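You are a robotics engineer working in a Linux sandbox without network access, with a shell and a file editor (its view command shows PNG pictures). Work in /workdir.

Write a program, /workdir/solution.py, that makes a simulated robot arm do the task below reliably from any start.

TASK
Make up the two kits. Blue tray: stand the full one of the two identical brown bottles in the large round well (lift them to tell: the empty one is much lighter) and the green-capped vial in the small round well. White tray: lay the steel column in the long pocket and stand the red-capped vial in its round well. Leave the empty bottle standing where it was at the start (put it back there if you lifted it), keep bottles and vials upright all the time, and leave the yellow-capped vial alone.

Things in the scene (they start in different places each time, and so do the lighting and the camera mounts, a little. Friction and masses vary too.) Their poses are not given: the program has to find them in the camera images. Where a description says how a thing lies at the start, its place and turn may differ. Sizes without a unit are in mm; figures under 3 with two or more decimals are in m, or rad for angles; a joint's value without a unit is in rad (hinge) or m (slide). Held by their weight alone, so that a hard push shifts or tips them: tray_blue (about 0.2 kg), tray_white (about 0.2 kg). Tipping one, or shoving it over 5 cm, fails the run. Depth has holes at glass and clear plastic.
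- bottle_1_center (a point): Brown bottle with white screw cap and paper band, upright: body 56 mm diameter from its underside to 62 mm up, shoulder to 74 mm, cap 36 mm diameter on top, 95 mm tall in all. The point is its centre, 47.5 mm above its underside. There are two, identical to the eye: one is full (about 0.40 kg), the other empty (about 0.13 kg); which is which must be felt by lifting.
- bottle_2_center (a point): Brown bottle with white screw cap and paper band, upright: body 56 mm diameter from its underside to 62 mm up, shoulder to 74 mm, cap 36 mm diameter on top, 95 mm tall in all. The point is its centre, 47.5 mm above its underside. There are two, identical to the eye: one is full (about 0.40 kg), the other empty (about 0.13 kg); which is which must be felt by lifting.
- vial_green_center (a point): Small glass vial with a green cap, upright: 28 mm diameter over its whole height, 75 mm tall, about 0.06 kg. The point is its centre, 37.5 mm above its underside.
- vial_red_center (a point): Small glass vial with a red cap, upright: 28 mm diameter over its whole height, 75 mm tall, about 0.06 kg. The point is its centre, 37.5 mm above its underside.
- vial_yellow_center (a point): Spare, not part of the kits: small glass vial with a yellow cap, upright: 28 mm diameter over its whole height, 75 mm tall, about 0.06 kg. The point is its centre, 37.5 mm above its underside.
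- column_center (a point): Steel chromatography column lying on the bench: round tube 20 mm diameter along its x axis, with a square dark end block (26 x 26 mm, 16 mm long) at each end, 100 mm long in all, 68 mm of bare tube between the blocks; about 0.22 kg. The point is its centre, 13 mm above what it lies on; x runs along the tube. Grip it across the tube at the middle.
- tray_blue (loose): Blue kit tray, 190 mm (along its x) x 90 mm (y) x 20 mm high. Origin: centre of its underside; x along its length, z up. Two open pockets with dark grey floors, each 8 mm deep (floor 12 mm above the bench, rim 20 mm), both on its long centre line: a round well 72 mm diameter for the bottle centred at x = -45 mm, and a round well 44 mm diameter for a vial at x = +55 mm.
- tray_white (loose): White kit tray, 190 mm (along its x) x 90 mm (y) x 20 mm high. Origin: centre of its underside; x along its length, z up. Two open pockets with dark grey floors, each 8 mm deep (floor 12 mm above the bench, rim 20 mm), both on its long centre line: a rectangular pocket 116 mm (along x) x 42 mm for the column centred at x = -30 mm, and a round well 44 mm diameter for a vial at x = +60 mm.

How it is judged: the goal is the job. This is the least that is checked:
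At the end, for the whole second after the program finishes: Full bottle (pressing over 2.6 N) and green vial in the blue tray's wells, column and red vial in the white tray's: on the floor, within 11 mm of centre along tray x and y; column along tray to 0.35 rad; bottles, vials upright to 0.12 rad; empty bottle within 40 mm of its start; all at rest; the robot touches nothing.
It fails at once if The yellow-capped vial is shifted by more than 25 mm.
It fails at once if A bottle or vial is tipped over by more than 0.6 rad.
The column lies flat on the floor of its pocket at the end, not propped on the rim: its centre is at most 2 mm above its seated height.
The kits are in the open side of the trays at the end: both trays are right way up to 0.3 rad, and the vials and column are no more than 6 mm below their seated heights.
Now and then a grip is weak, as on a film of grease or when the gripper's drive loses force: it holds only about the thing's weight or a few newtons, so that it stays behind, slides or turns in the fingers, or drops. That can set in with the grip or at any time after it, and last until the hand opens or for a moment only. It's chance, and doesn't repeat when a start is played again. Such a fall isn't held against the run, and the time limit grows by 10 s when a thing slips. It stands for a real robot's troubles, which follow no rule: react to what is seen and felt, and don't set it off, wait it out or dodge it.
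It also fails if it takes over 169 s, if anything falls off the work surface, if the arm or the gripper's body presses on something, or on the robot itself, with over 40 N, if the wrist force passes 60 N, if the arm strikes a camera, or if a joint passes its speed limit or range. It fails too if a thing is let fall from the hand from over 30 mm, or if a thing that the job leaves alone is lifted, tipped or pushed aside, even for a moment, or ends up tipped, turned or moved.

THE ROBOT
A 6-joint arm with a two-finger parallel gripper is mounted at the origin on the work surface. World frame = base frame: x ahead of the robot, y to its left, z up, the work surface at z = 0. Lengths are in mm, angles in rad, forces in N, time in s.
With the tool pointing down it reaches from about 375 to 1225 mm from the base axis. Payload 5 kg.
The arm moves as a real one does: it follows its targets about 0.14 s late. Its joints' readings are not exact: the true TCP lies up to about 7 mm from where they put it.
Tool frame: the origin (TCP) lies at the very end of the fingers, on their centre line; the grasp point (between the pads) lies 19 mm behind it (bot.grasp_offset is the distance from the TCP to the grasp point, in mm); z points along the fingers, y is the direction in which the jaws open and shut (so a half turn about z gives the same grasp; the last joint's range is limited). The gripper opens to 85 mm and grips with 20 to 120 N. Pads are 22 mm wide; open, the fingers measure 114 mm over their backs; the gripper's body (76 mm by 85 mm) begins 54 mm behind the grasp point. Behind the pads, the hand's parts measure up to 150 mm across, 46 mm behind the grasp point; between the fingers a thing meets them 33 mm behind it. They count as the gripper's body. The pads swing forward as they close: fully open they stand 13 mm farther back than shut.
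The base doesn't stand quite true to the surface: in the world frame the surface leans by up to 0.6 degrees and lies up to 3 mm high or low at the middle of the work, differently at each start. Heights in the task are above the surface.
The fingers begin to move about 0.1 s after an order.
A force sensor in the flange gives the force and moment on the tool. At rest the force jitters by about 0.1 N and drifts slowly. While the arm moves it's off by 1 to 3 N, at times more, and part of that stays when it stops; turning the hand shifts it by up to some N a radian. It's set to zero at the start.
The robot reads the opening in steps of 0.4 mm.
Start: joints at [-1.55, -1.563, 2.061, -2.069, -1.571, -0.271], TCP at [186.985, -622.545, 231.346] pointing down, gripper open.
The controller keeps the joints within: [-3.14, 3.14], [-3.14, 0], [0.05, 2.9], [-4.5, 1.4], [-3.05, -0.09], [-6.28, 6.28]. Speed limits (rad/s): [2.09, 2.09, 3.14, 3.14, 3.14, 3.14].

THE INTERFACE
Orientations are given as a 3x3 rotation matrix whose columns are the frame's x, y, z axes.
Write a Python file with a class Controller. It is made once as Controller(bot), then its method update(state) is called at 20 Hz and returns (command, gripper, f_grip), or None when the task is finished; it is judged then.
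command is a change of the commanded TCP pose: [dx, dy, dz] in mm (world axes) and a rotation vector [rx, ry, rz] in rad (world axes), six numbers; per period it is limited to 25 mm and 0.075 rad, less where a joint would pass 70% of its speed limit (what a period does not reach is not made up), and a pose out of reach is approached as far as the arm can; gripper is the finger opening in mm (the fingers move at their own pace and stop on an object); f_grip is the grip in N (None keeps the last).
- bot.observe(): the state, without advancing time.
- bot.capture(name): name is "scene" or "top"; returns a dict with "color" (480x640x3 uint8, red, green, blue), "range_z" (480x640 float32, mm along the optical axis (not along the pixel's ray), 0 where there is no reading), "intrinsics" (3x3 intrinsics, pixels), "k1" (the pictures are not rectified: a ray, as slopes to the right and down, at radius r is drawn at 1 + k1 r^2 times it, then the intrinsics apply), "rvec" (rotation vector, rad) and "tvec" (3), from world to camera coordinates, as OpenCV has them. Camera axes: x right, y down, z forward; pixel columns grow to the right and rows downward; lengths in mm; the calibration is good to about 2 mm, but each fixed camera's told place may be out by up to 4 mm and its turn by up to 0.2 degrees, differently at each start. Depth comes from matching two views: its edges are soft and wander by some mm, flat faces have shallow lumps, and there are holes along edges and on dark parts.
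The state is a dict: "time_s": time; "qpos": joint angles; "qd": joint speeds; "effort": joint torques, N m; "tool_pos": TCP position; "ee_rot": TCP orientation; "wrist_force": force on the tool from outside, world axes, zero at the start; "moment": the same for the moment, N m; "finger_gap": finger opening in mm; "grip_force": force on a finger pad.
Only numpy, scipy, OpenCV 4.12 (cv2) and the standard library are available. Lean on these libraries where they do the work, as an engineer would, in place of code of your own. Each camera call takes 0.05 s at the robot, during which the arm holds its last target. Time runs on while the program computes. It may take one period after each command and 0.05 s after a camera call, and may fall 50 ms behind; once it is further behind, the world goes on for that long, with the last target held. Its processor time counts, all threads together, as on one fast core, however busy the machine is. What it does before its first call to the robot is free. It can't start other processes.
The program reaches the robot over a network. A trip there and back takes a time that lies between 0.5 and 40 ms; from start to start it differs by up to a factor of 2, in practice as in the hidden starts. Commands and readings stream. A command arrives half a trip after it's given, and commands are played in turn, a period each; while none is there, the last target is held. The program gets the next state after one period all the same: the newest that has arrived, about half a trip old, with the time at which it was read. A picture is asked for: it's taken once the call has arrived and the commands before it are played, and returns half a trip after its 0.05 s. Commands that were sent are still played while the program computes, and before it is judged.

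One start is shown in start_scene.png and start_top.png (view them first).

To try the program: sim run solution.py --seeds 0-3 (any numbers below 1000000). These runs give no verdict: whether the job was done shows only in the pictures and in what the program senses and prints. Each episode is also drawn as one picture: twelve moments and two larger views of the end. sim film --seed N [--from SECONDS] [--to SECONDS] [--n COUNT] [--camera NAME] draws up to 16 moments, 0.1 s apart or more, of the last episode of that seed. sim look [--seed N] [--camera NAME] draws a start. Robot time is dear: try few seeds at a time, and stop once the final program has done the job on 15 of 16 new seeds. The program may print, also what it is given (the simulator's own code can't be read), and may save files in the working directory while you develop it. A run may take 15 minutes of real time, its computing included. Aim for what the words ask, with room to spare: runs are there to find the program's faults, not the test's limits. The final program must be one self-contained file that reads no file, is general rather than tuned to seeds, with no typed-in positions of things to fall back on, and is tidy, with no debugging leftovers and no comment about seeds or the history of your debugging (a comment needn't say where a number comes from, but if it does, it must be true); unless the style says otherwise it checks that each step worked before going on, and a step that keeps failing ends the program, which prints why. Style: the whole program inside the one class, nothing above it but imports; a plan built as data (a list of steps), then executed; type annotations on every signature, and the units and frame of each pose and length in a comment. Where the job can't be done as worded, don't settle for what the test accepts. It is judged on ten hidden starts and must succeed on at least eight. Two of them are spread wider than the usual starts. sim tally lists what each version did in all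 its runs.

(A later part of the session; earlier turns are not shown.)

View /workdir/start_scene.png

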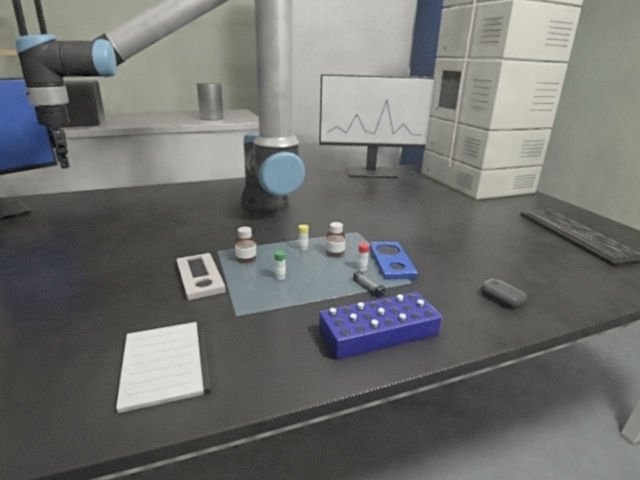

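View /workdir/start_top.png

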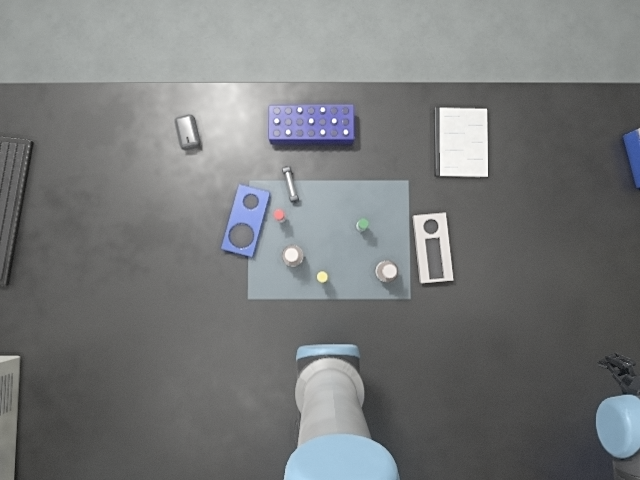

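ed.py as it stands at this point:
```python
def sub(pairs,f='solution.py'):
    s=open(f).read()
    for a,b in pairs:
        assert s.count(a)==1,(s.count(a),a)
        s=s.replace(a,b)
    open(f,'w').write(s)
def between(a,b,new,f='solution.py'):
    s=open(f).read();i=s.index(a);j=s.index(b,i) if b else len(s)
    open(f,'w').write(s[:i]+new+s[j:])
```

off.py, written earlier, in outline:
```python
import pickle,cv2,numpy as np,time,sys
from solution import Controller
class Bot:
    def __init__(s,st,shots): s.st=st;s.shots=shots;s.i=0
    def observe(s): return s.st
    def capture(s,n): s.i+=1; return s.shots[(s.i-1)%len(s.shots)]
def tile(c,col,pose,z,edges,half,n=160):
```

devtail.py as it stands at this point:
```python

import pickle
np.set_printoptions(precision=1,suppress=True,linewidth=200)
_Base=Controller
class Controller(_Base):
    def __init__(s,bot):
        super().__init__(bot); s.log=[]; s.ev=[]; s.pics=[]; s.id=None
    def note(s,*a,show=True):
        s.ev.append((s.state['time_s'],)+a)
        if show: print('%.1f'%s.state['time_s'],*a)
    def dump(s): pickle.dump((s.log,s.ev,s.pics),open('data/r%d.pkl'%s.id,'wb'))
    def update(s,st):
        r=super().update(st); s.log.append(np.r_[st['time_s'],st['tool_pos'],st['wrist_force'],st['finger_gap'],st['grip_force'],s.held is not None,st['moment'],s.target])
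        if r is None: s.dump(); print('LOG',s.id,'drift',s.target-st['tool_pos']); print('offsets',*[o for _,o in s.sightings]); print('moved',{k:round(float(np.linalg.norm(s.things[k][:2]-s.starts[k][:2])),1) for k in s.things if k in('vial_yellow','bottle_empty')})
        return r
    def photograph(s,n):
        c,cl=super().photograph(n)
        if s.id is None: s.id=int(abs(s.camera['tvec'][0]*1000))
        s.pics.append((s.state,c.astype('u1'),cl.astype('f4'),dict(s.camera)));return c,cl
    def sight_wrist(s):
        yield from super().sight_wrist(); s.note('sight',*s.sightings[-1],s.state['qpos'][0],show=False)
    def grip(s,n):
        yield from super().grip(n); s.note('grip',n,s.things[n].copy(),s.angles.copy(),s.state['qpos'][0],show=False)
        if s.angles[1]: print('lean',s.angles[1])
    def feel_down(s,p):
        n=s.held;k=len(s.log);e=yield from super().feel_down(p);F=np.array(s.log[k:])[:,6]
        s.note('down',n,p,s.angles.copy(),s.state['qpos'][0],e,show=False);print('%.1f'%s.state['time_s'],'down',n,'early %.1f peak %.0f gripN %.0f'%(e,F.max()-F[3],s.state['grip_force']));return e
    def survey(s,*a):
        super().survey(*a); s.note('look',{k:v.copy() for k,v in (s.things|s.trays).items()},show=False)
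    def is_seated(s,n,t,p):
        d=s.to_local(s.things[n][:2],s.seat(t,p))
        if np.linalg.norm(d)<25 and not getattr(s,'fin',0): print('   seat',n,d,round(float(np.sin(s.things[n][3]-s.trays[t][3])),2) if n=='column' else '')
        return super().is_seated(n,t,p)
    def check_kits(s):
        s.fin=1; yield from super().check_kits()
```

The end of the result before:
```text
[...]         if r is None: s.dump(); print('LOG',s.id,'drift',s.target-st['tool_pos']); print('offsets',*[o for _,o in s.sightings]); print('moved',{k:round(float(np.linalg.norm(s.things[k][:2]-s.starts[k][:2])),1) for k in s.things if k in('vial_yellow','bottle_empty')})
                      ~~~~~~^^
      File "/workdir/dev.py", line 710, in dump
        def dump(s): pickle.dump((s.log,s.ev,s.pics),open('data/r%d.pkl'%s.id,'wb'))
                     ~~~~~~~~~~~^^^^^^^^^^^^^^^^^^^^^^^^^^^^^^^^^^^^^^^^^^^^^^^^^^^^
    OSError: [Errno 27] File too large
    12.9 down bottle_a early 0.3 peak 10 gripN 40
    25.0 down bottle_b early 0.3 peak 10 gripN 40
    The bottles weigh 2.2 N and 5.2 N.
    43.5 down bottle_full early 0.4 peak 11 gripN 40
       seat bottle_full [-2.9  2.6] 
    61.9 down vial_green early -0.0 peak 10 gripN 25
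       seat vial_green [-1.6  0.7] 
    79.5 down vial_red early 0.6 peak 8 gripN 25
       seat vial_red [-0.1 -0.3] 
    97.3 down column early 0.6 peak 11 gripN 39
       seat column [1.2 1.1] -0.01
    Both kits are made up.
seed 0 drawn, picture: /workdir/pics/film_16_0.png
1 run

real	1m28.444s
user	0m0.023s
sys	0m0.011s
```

```bash
cd /workdir; python3 - <<'E'
from ed import *
sub([("s.pics.append((s.state,c.astype('u1'),cl.astype('f4'),dict(s.camera)));return c,cl","s.pics=(s.pics+[(s.state,c.astype('u1'),cl.astype('f2'),dict(s.camera))])[-3:] if n==3 else s.pics;return c,cl")],'devtail.py')
E
rm data/r*; cat solution.py devtail.py > dev.py; time sim run dev.py --seeds 1,2,4,11
```

View /workdir/pics/film_16_0.png

```text
seed 1: ran (111.88 s, 2.77 s of it while the program computed)
  peaks (forces smoothed over 0.04 s; joint_speed as a share of its limit): {'wrist_N': 7.72, 'joint_speed': 0.41}
  printed:
    13.2 down bottle_a early -0.0 peak 5 gripN 20
    25.7 down bottle_b early 0.3 peak 10 gripN 40
    The bottles weigh 2.4 N and 5.4 N.
    46.3 down bottle_full early 0.8 peak 10 gripN 40
       seat bottle_full [-0.  -3.7] 
    67.0 down vial_green early -3.2 peak 3 gripN 9
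       seat vial_green [-0.1 -3.1] 
    85.7 down vial_red early 0.3 peak 10 gripN 25
       seat vial_red [-0.1  1.8] 
    105.2 down column early 0.6 peak 9 gripN 39
       seat column [-2.8  0.9] -0.0
    Both kits are made up.
    LOG 44453 drift [-5.7 -1.8  0.5]
    offsets [ 5.5 -9.2  7.2] [ 5.6 -6.4  6.4] [ 5.8 -6.4  6.3] [ 2.1 -9.9  7. ] [ 6.7 -7.   7.2] [ 2.5 -9.7  7.8] [ 4.4 -9.4  7.2] [ 7.1 -6.8  6.6] [ 6.1 -7.8  6.9] [ 7.5 -6.7  6.1]
    moved {'vial_yellow': 0.0, 'bottle_empty': 1.9}
seed 2: ran (110.21 s, 3.39 s of it while the program computed)
  peaks (forces smoothed over 0.04 s; joint_speed as a share of its limit): {'wrist_N': 8.89, 'joint_speed': 0.35}
  printed:
    12.5 down bottle_a early 0.3 peak 10 gripN 40
    25.4 down bottle_b early 0.3 peak 11 gripN 40
    The bottles weigh 1.9 N and 5.6 N.
    46.1 down bottle_full early -0.1 peak 7 gripN 40
       seat bottle_full [-1.7  4.2] 
    66.1 down vial_green early -0.7 peak 9 gripN 25
       seat vial_green [-1.6  1.1] 
    85.1 down vial_red early 0.3 peak 8 gripN 25
       seat vial_red [0.  0.6] 
    104.0 down column early 0.6 peak 10 gripN 39
    107.3 s: transfer column white long_pocket, attempt 1: not seen standing: ['vial_red']; bottles seen standing: 2
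    107.3 s: transfer column white long_pocket, attempt 2: the white tray is not to be seen
    107.3 s: transfer column white long_pocket, attempt 3: not seen standing: ['vial_red']; bottles seen standing: 2
    107.3 s: transfer column white long_pocket, attempt 4: not seen standing: ['vial_red']; bottles seen standing: 2
    Stopping: 'transfer column white long_pocket' failed 4 times.
    LOG 13962 drift [-5.4 -1.7  1.7]
    offsets [-3.6 -4.6  6.3] [-2.3 -3.2  6.6] [-3.8 -4.5  6.4] [-1.1 -2.3  7.4] [-1.7 -4.   6.4] [-1.3 -3.   7.3] [-4.  -4.6  6.3] [-5.1 -4.3  7. ] [-2.5 -3.8  6.3] [-4.8 -4.7  6.6]
    moved {'vial_yellow': 0.2, 'bottle_empty': 0.8}
seed 4: stopped at 97.22 s: the arm or the gripper's body pressed on something with over 40 N (97.22 s, 2.38 s of it while the program computed)
  peaks (forces smoothed over 0.04 s; joint_speed as a share of its limit): {'wrist_N': 9.58, 'joint_speed': 0.35}
  printed:
    12.7 down bottle_a early 0.4 peak 6 gripN 40
    24.9 down bottle_b early 0.3 peak 11 gripN 40
    The bottles weigh 2.1 N and 5.3 N.
    43.4 down bottle_full early 0.7 peak 7 gripN 40
       seat bottle_full [-1.6  2.4] 
    62.3 down vial_green early 0.6 peak 12 gripN 25
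       seat vial_green [-2.3  0.4] 
    82.9 down vial_red early 0.9 peak 7 gripN 25
       seat vial_red [ 1.2 -1.6] 
    lean -0.7
seed 11: ran (122.52 s, 3.08 s of it while the program computed)
  peaks (forces smoothed over 0.04 s; joint_speed as a share of its limit): {'wrist_N': 9.99, 'joint_speed': 0.36}
  printed:
    12.6 down bottle_a early 0.2 peak 12 gripN 40
    24.9 down bottle_b early 0.3 peak 11 gripN 40
    The bottles weigh 2.9 N and 4.5 N.
    45.2 down bottle_full early 0.7 peak 7 gripN 40
       seat bottle_full [-3.4  2.6] 
    64.9 down vial_green early 0.0 peak 11 gripN 25
       seat vial_green [-2.4  1.3] 
    85.8 down vial_red early 0.5 peak 6 gripN 25
       seat vial_red [ 1.4 -2.5] 
    lean -0.7
    97.3 s: transfer column white long_pocket, attempt 1: it slipped out of the fingers
    lean -0.25
    117.5 down column early 0.3 peak 8 gripN 39
       seat column [-1.   1.2] 0.0
    Both kits are made up.
    LOG 46862 drift [-5.6 -1.4  1.2]
    offsets [ 6.2 -3.   3.9] [ 5.  -3.2  2.9] [ 5.2 -2.9  3. ] [7.6 1.8 3.9] [ 7.3 -0.5  3.3] [7.9 1.4 4.4] [ 7.3 -1.2  4.1] [ 4.6 -4.3  4.5] [ 6.2 -2.8  3.7] [ 6.1 -2.4  3.8]
    moved {'vial_yellow': 0.4, 'bottle_empty': 0.6}
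seed 1 drawn, picture: /workdir/pics/film_20_1.png
seed 2 drawn, picture: /workdir/pics/film_20_2.png
seed 4 drawn, picture: /workdir/pics/film_20_4.png
seed 11 drawn, picture: /workdir/pics/film_20_11.png
4 run

real	2m5.776s
user	0m0.033s
sys	0m0.006s
```

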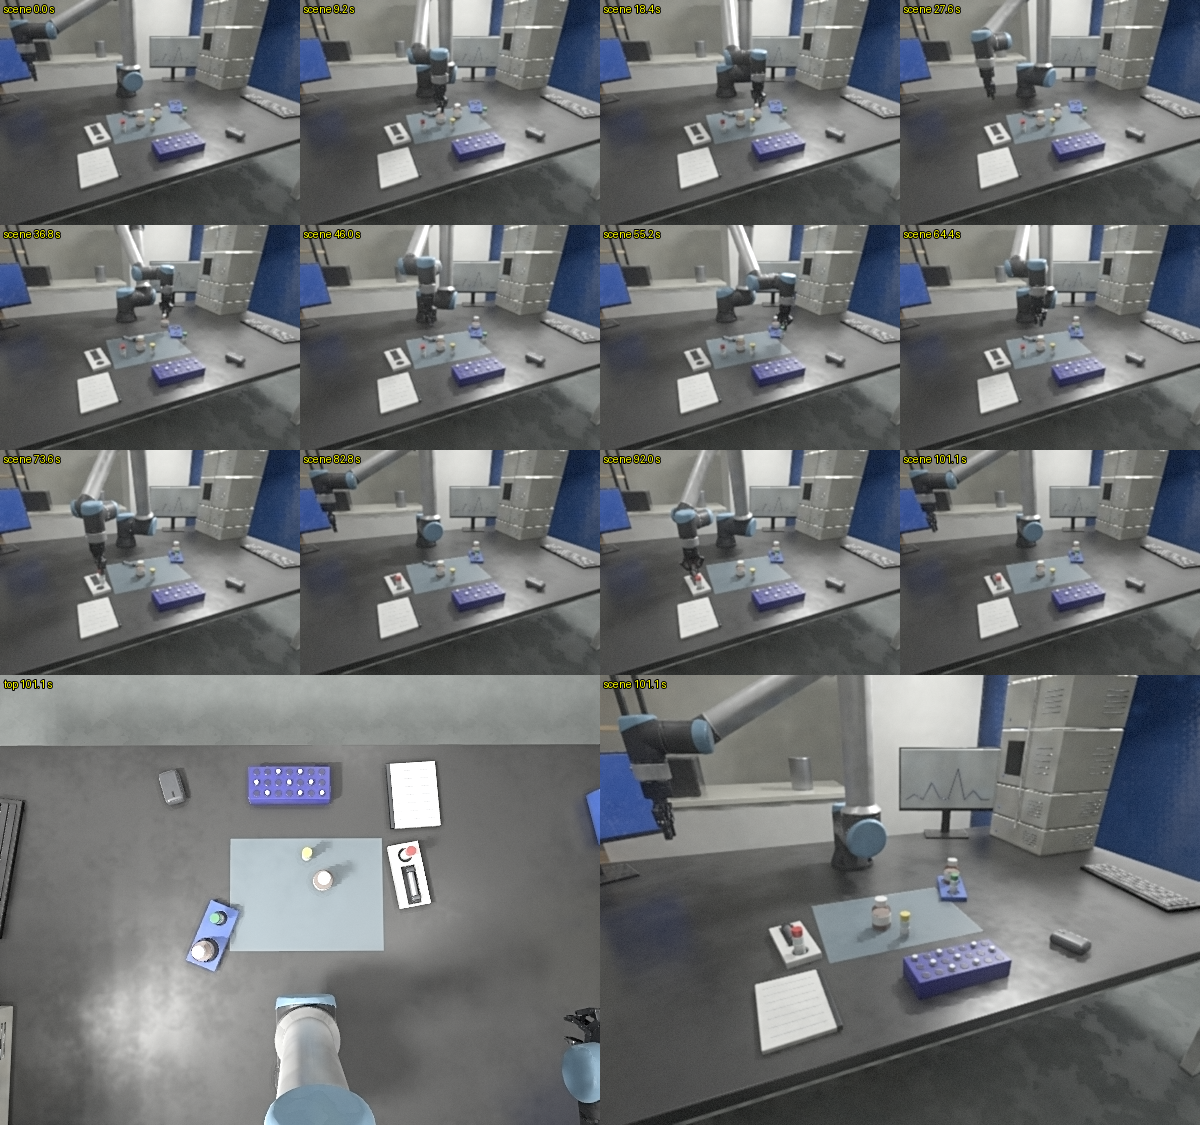

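```bash
cd /workdir; sim film --seed 4 --from 89 --to 97.2 --n 6; cat > an.py <<'E'
from off import *
T=[]
log,ev,pics=pickle.load(open('data/r13962.pkl','rb'))
for st,col,cl,cam in pics[:2]:
    h=cl[...,2].astype('f4')+9;im=cv2.applyColorMap(np.clip((np.nan_to_num(h)+10)*2.3,0,255).astype('u1'),cv2.COLORMAP_TURBO);im[np.isnan(h)]=0
    T+=[col[180:290,420:520,::-1],im[180:290,420:520]]
cv2.imwrite('a.png',cv2.resize(np.hstack(T),None,fx=4,fy=4,interpolation=0))
for f,a,b in(('46862',5,14),('46862',18,26),('46862',94,98),('44453',55,68)):
    L=np.array(pickle.load(open(f'data/r{f}.pkl','rb'))[0]);print(f);print(L[(L[:,0]>a)&(L[:,0]<b)][::(3 if a<50 else 5)][:,[0,3,6,7,8]].T)
E
python3 an.py
```

View /workdir/a.png

View /workdir/pics/film_20_4.png

```text
picture: /workdir/pics/part_0_4.png
46862
[[  5.    5.2   5.3   5.5   5.7   5.8   6.    6.1   6.2   6.4   6.5   6.7   6.8   7.    7.2   7.3   7.5   7.6   7.8   7.9   8.1   8.2   8.3   8.5   8.7   8.8   8.9   9.1   9.2   9.4   9.6   9.7
    9.8  10.   10.2  10.3  10.4  10.6  10.8  10.9  11.1  11.2  11.3  11.5  11.7  11.8  11.9  12.1  12.2  12.4  12.6  12.7  12.8  13.   13.2  13.4  13.6  13.7  13.9]
 [ 78.1  78.1  78.1  78.1  78.1  78.2  78.4  78.4  78.7  83.1  92.   98.8 100.8 101.  101.  101.  101.  101.  101.  100.7 100.   99.2  98.5  97.7  97.   96.2  95.5  94.7  94.   93.2  92.5  91.7
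   91.   90.2  89.5  88.7  87.9  87.2  86.5  85.7  85.   84.2  83.5  82.7  82.   81.2  80.5  79.7  79.   78.4  78.5  78.6  78.7  78.7  78.8  78.8  80.9  89.7 105.6]
 [  0.5   0.9   0.7   0.6   0.6   3.4   4.7   4.9  -1.3  -1.7  -0.9  -2.1  -2.2  -2.2  -2.1  -2.2  -2.1  -2.   -2.   -2.2  -1.8  -1.5  -1.5  -1.4  -1.4  -1.   -0.9  -0.9  -0.6  -0.5  -0.7  -0.4
    0.2  -0.3   0.3   0.4  -0.3  -0.4  -0.5  -0.9  -0.   -0.8  -0.5  -0.8  -0.6  -0.6  -0.3  -0.3  -0.4   6.6  -0.2  -0.9   0.1   0.3   0.5   0.   -0.4  -0.8  -0.5]
 [ 61.9  61.9  61.9  53.1  44.   35.3  34.2  34.2  34.2  34.2  34.2  34.2  34.2  34.2  34.2  34.2  34.2  34.2  34.2  34.2  34.2  34.2  34.2  34.2  34.2  34.2  34.2  34.2  34.2  34.2  34.2  34.2
   34.2  34.2  34.2  34.2  34.2  34.2  34.2  34.2  34.2  34.2  34.2  34.2  34.2  34.2  34.2  34.2  34.2  34.2  34.2  34.2  40.   49.1  55.3  55.3  61.9  61.9  61.9]
 [  0.    0.    0.    0.    0.   11.3  39.3  39.3  39.9  39.9  39.9  39.9  39.9  39.9  39.9  39.9  39.9  39.9  39.9  39.9  39.9  39.9  39.9  39.9  39.9  39.9  39.9  39.9  39.9  39.9  39.9  39.9
   39.9  39.9  39.9  39.9  39.9  39.9  39.9  39.9  39.9  39.9  39.9  39.9  39.9  39.9  39.9  39.9  39.9  40.2  39.9  39.9   0.    0.    0.    0.    0.    0.    0. ]]
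46862
[[18.  18.2 18.3 18.5 18.6 18.8 18.9 19.1 19.2 19.4 19.5 19.7 19.8 20.  20.1 20.3 20.4 20.6 20.7 20.9 21.  21.2 21.3 21.5 21.6 21.8 21.9 22.1 22.2 22.4 22.5 22.7 22.8 23.  23.1 23.3 23.4 23.6 23.7
  23.9 24.  24.2 24.3 24.5 24.6 24.8 24.9 25.1 25.2 25.4 25.5 25.7 25.8 26. ]
 [77.  77.2 77.2 77.2 78.3 84.6 93.5 98.6 99.6 99.7 99.7 99.7 99.7 99.7 99.7 99.2 98.4 97.7 96.9 96.2 95.4 94.7 93.9 93.2 92.4 91.7 90.9 90.2 89.4 88.7 87.9 87.2 86.4 85.7 84.9 84.2 83.5 82.7 81.9
  81.2 80.5 79.7 78.9 78.2 77.4 77.3 77.4 77.5 77.7 77.7 77.7 78.5 84.9 99.1]
 [ 0.5  5.9  5.9  5.3 -4.3 -3.4 -3.2 -3.5 -4.  -4.3 -3.6 -4.1 -4.  -4.  -4.  -3.6 -4.2 -3.7 -3.6 -3.5 -2.7 -2.6 -3.  -2.8 -3.2 -3.2 -3.1 -2.7 -3.  -3.1 -3.3 -2.9 -2.8 -2.5 -3.3 -3.5 -2.9 -3.6 -3.5
  -3.1 -3.3 -3.4 -3.3 -2.7 -3.1  0.8 -3.5  0.1  0.   0.  -0.1 -0.  -1.2  0.1]
 [41.1 34.2 34.2 34.2 34.2 34.2 34.2 34.2 34.2 34.2 34.2 34.2 34.2 34.2 34.2 34.2 34.2 34.2 34.2 34.2 34.2 34.2 34.2 34.2 34.2 34.2 34.2 34.2 34.2 34.2 34.2 34.2 34.2 34.2 34.2 34.2 34.2 34.2 34.2
  34.2 34.2 34.2 34.2 34.2 34.2 34.2 34.2 37.1 46.2 55.  55.3 55.3 55.3 55.3]
 [ 0.  39.2 39.2 39.2 40.1 40.1 40.1 40.1 40.1 40.1 40.1 40.1 40.1 40.1 40.1 40.1 40.1 40.1 40.1 40.1 40.1 40.1 40.1 40.1 40.1 40.1 40.1 40.1 40.1 40.1 40.1 40.1 40.1 40.1 40.1 40.1 40.1 40.1 40.1
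  40.1 40.1 40.1 40.1 40.1 40.1 40.5 40.1  0.   0.   0.   0.   0.   0.   0. ]]
46862
[[ 94.   94.3  94.5  94.8  95.   95.3  95.5  95.8  96.   96.3  96.5  96.8  97.   97.3  97.5  97.8]
 [ 83.   52.3  35.6  30.8  22.4  14.4  11.8  11.7  11.9  11.9  18.4  35.9  55.3  74.8  90.9 111.1]
 [  1.3   0.1   1.1   0.7   1.8   1.1   1.4   1.5   5.4   0.1  -2.3  -2.1  -1.3   3.4  -0.7   1.2]
 [ 40.   40.   40.   40.   40.   40.   37.1  22.2  18.2  18.2  18.2  18.2  18.2  17.5  13.5  40. ]
 [  0.    0.    0.    0.    0.    0.    0.    0.   39.2  39.   39.   39.   39.   12.4   0.    0. ]]
44453
[[55.  55.3 55.5 55.8 56.  56.3 56.5 56.8 57.  57.3 57.5 57.8 58.  58.3 58.5 58.8 59.  59.3 59.5 59.8 60.  60.3 60.5 60.8 61.1 61.4 61.6 61.9 62.1 62.4 62.6 62.9 63.1 63.4 63.6 63.9 64.1 64.4 64.6
  64.9 65.1 65.4 65.6 65.9 66.1 66.4 66.6 66.9 67.1 67.4 67.6 67.9]
 [56.5 56.4 61.5 75.5 79.3 79.2 79.  78.7 78.7 78.8 79.  79.2 79.4 79.5 85.  86.7 84.  80.  80.  84.4 99.1 99.9 99.9 99.8 99.4 93.  92.2 91.  89.7 88.5 87.2 86.  84.7 83.5 82.2 81.  79.7 78.5 77.2
  76.  74.7 73.5 72.2 71.  69.7 68.6 67.3 66.1 66.7 66.7 66.7 68.8]
 [ 2.   0.5 -1.2 -0.2 -0.6 -1.7 -1.8 -0.  -0.7 -2.3 -0.5 -0.6  0.1 -0.9 -0.3 -0.3 -0.9  0.3 -0.7 -1.4 -0.5 -0.8 -1.  -0.3  0.1 -0.9 -0.2  0.5  0.2 -0.1 -0.3 -0.7 -0.9 -0.4 -0.2 -0.5 -0.1  0.4  0.3
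   0.3 -0.1 -0.2 -0.1  0.   1.1  1.9  1.4  1.  -0.2  0.2  0.2 -0.5]
 [26.6 27.3 27.3 27.3 27.3 27.3 27.3 27.3 27.3 27.3 27.3 27.3 27.3 27.3 27.3 27.3 27.3 27.3 27.3 27.3 27.3 27.3 27.3 27.3 27.3 27.3 27.3 27.3 27.3 27.3 27.3 27.3 27.3 27.3 27.3 27.3 27.3 27.3 27.3
  27.3 27.3 27.3 27.3 27.3 27.3 27.3 27.3 27.3 27.3 39.3 48.4 48.4]
 [25.4  9.4  9.3  9.4  9.4  9.3  9.3  9.3  9.3  9.3  9.3  9.3  9.3  9.3  9.3  9.3  9.3  9.3  9.3  9.3  9.4  9.4  9.3  9.3  9.3  9.3  9.3  9.3  9.3  9.3  9.3  9.3  9.3  9.3  9.3  9.3  9.3  9.3  9.3
   9.3  9.3  9.3  9.3  9.3  9.5  9.9  9.4  9.4  9.2  0.   0.   0. ]]
```

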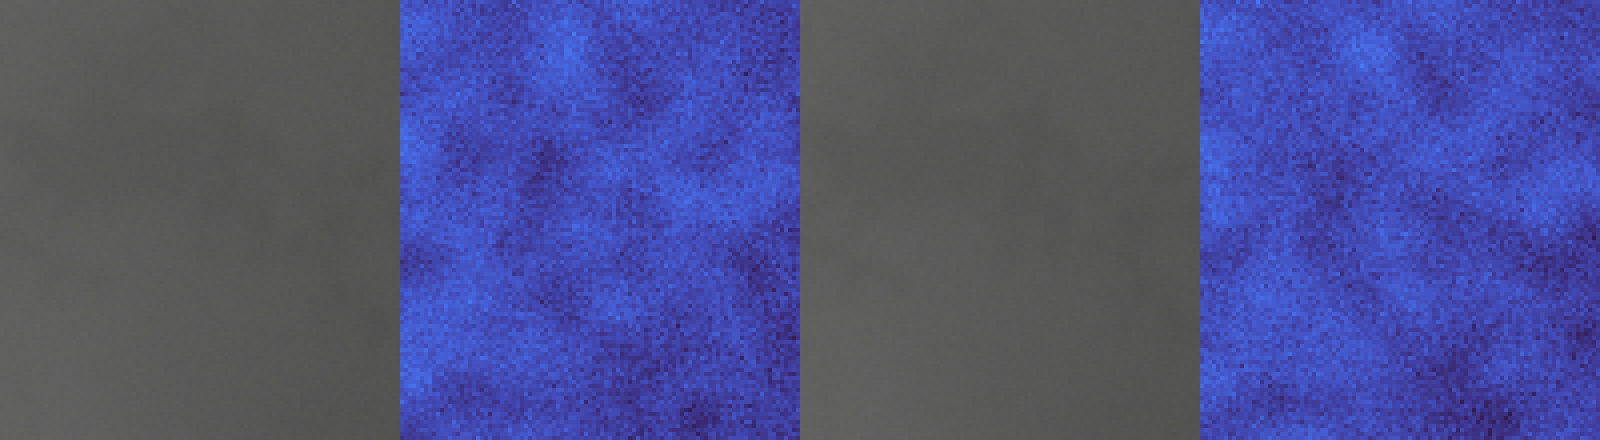

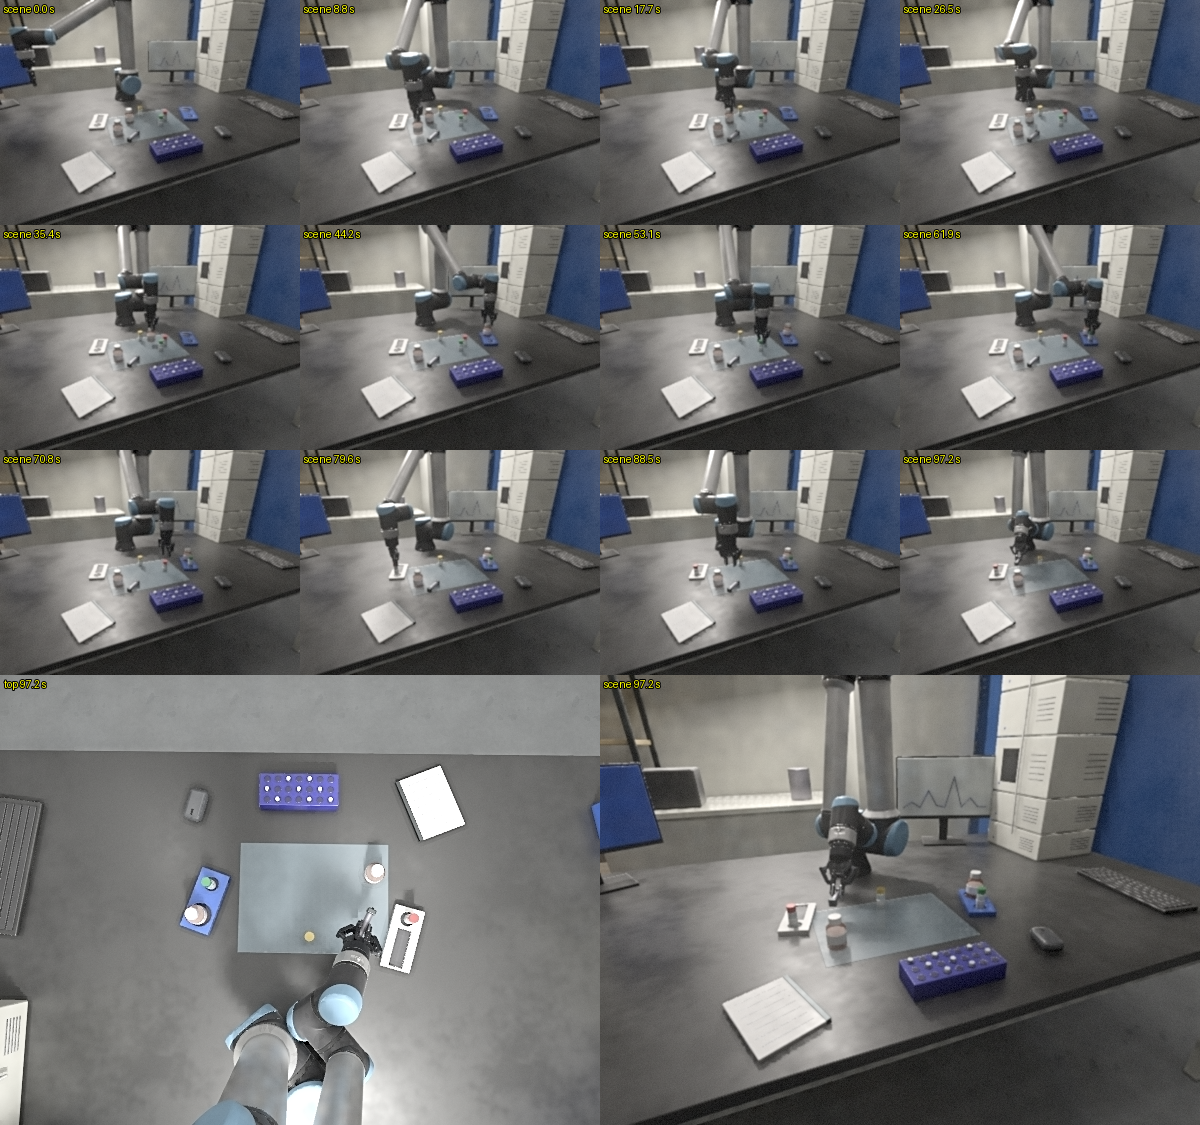

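```bash
cd /workdir; sim film --seed 2 --from 103.8 --to 107.3 --n 12; python3 -c "
from off import *
L=np.array(pickle.load(open('data/r13962.pkl','rb'))[0]);print(L[(L[:,0]>103.2)&(L[:,0]<107)][:,:9])"
```

View /workdir/pics/film_20_2.png

```text
picture: /workdir/pics/part_1_2.png
[[ 103.2  514.1 -405.7   18.4   -0.4    0.7   -2.6   18.6   39.1]
 [ 103.3  514.1 -405.7   18.2   -0.4    0.9   -2.3   18.6   39.1]
 [ 103.3  514.1 -405.7   17.9    0.1    0.7   -2.6   18.6   39.1]
 [ 103.4  514.1 -405.7   17.7    0.1    0.6   -2.8   18.6   39.1]
 [ 103.4  514.1 -405.7   17.4    0.7    0.5   -2.2   18.6   39.1]
 [ 103.5  514.1 -405.7   17.2    0.2    0.9   -2.5   18.6   39.1]
 [ 103.5  514.1 -405.7   16.9   -0.     0.9   -2.2   18.6   39.1]
 [ 103.6  514.  -405.7   16.7    0.1    0.8   -2.3   18.6   39.1]
 [ 103.6  514.1 -405.7   16.4    0.     1.1   -2.1   18.6   39.1]
 [ 103.7  514.1 -405.7   16.2    0.     1.    -2.4   18.6   39.1]
 [ 103.7  514.1 -405.7   15.9    0.2    0.8   -1.7   18.6   39.1]
 [ 103.8  514.1 -405.8   15.8   -0.7    2.5    4.3   18.6   39.8]
 [ 103.8  514.2 -406.    15.7   -1.6    3.     7.9   18.6   40.1]
 [ 103.9  514.3 -406.    15.8    0.4    1.2    0.9   18.6   39.4]
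 [ 103.9  514.2 -405.9   15.9    0.3    1.2   -1.8   18.6   39.1]
 [ 104.   514.1 -405.8   15.9    0.2    0.7   -2.6   18.6   39.1]
 [ 104.   514.1 -405.7   16.    -0.     1.    -2.4   18.6   39.1]
 [ 104.1  514.  -405.7   16.2    0.5    0.9   -2.7   18.6   39.1]
 [ 104.1  514.  -405.7   16.8    0.6    0.8   -2.1   18.6   39.1]
 [ 104.2  514.1 -405.7   17.2    0.8    1.2   -2.    18.6   39.1]
 [ 104.2  514.1 -405.8   17.4    0.1    1.2    0.5   21.5    0. ]
 [ 104.3  514.2 -405.9   17.6    0.3    1.1   -0.1   24.4    0. ]
 [ 104.3  514.2 -405.8   17.6    0.5    2.2   -0.7   27.3    0.4]
 [ 104.4  514.1 -405.8   17.6    0.4    1.4   -4.4   30.2   20.2]
 [ 104.4  514.  -405.6   17.5    0.4    1.2   -4.    31.3   38.8]
 [ 104.5  514.  -405.6   17.5    0.7    1.2   -4.3   31.3   38.7]
 [ 104.5  514.  -405.6   17.4    0.5    1.3   -4.1   31.3   38.7]
 [ 104.6  514.  -405.6   17.4    0.5    1.5   -4.    31.3   38.7]
 [ 104.6  514.  -405.6   17.4    0.7    1.3   -4.3   31.3   38.7]
 [ 104.7  514.  -405.6   17.4    0.3    1.4   -4.3   31.3   38.7]
 [ 104.7  514.  -405.6   17.4    0.9    1.3   -4.5   31.3   38.7]
 [ 104.8  514.  -405.6   17.6    0.3    1.5   -4.4   31.3   38.7]
 [ 104.8  513.9 -405.5   18.2    0.7    1.5   -4.7   31.3   38.7]
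 [ 104.9  513.9 -405.5   19.5    0.9    1.    -5.4   31.3   38.7]
 [ 104.9  513.9 -405.5   21.5    0.5    0.5   -5.8   31.3   38.7]
 [ 105.   513.8 -405.5   24.4   -0.2    0.6   -5.9   31.3   38.6]
 [ 105.   513.8 -405.4   28.1   -0.2    2.    -6.3   31.3   38.6]
 [ 105.1  513.8 -405.5   32.7   -0.3    1.    -6.4   31.3   38.7]
 [ 105.1  513.9 -405.5   38.1   -0.1    2.    -6.3   31.3   38.8]
 [ 105.2  513.9 -405.5   43.8   -0.5    1.1   -6.1   31.3   38.9]
 [ 105.2  513.9 -405.6   49.8   -0.9    1.9   -6.3   31.3   38.8]
 [ 105.3  514.  -405.6   55.9    0.4    1.5   -5.9   31.3   38.8]
 [ 105.3  514.  -405.6   62.1    0.     0.4   -5.7   31.3   38.9]
 [ 105.4  514.  -405.6   68.2   -0.3    0.6   -5.8   31.3   38.9]
 [ 105.4  514.  -405.6   74.4   -0.1    1.6   -6.    31.3   38.8]
 [ 105.5  514.  -405.6   80.5   -1.6    2.    -5.8   31.3   38.8]
 [ 105.5  514.  -405.6   86.7   -0.9    1.2   -5.5   31.3   38.9]
 [ 105.6  514.  -405.6   92.9   -0.1    2.    -4.2   31.3   38.9]
 [ 105.6  514.  -405.6   99.    -0.2    1.1   -5.3   31.3   38.9]
 [ 105.7  514.  -405.6  105.2    0.7    1.5   -5.5   31.3   38.9]
 [ 105.7  514.  -405.6  111.2   -0.4    0.7   -4.7   31.3   38.9]
 [ 105.8  514.  -405.7  116.8   -0.3    1.3   -5.3   31.3   38.9]
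 [ 105.8  514.1 -405.7  121.7    1.9    1.1   -5.4   31.3   38.9]
 [ 105.9  514.1 -405.7  125.8   -0.6    1.2   -3.9   31.3   38.9]
 [ 105.9  514.1 -405.7  129.1   -0.5    1.7   -4.5   31.3   38.9]
 [ 106.   514.1 -405.7  131.5    0.2    1.9   -4.3   31.3   38.9]
 [ 106.   513.6 -406.2  133.2    1.3    2.8   -5.3   31.3   38.9]
 [ 106.1  512.2 -407.8  134.5    1.     3.6   -6.    31.3   38.9]
 [ 106.1  509.3 -411.1  135.9    1.5    3.2   -5.5   31.3   38.8]
 [ 106.2  504.7 -416.5  137.8    2.5    4.6   -5.2   31.3   38.8]
 [ 106.2  498.3 -423.9  140.2    1.7    4.6   -6.3   31.3   38.8]
 [ 106.3  489.7 -433.5  143.3    2.8    4.    -5.2   31.3   38.8]
 [ 106.3  479.1 -445.   147.1    2.9    2.    -5.7   31.3   38.8]
 [ 106.4  466.4 -457.9  151.5    3.2    2.7   -5.4   31.3   38.8]
 [ 106.4  452.4 -471.6  156.3    2.4    0.7   -4.3   31.3   38.8]
 [ 106.5  437.4 -485.3  161.2    1.8    0.2   -4.5   31.3   38.8]
 [ 106.5  421.7 -498.7  166.2   -0.6    1.    -3.9   31.3   38.8]
 [ 106.6  405.5 -511.7  171.3   -0.6    0.6   -4.8   31.3   38.8]
 [ 106.6  388.7 -524.2  176.3   -1.4    2.5   -2.7   31.3   38.8]
 [ 106.7  371.6 -536.2  181.4   -0.4    1.    -5.2   31.3   38.9]
 [ 106.7  354.  -547.6  186.4    0.7    0.5   -4.2   31.3   38.9]
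 [ 106.8  336.1 -558.5  191.5    0.7    0.7   -4.7   31.3   38.9]
 [ 106.8  317.8 -568.8  196.6    0.4    0.6   -4.1   31.3   38.9]
 [ 106.9  299.2 -578.5  201.6    1.6    0.2   -7.1   31.3   38.9]
 [ 106.9  280.4 -587.6  206.7    1.2   -0.7   -7.    31.3   38.9]
 [ 107.   261.8 -595.8  211.6    0.9    0.    -4.8   31.3   38.9]]
```

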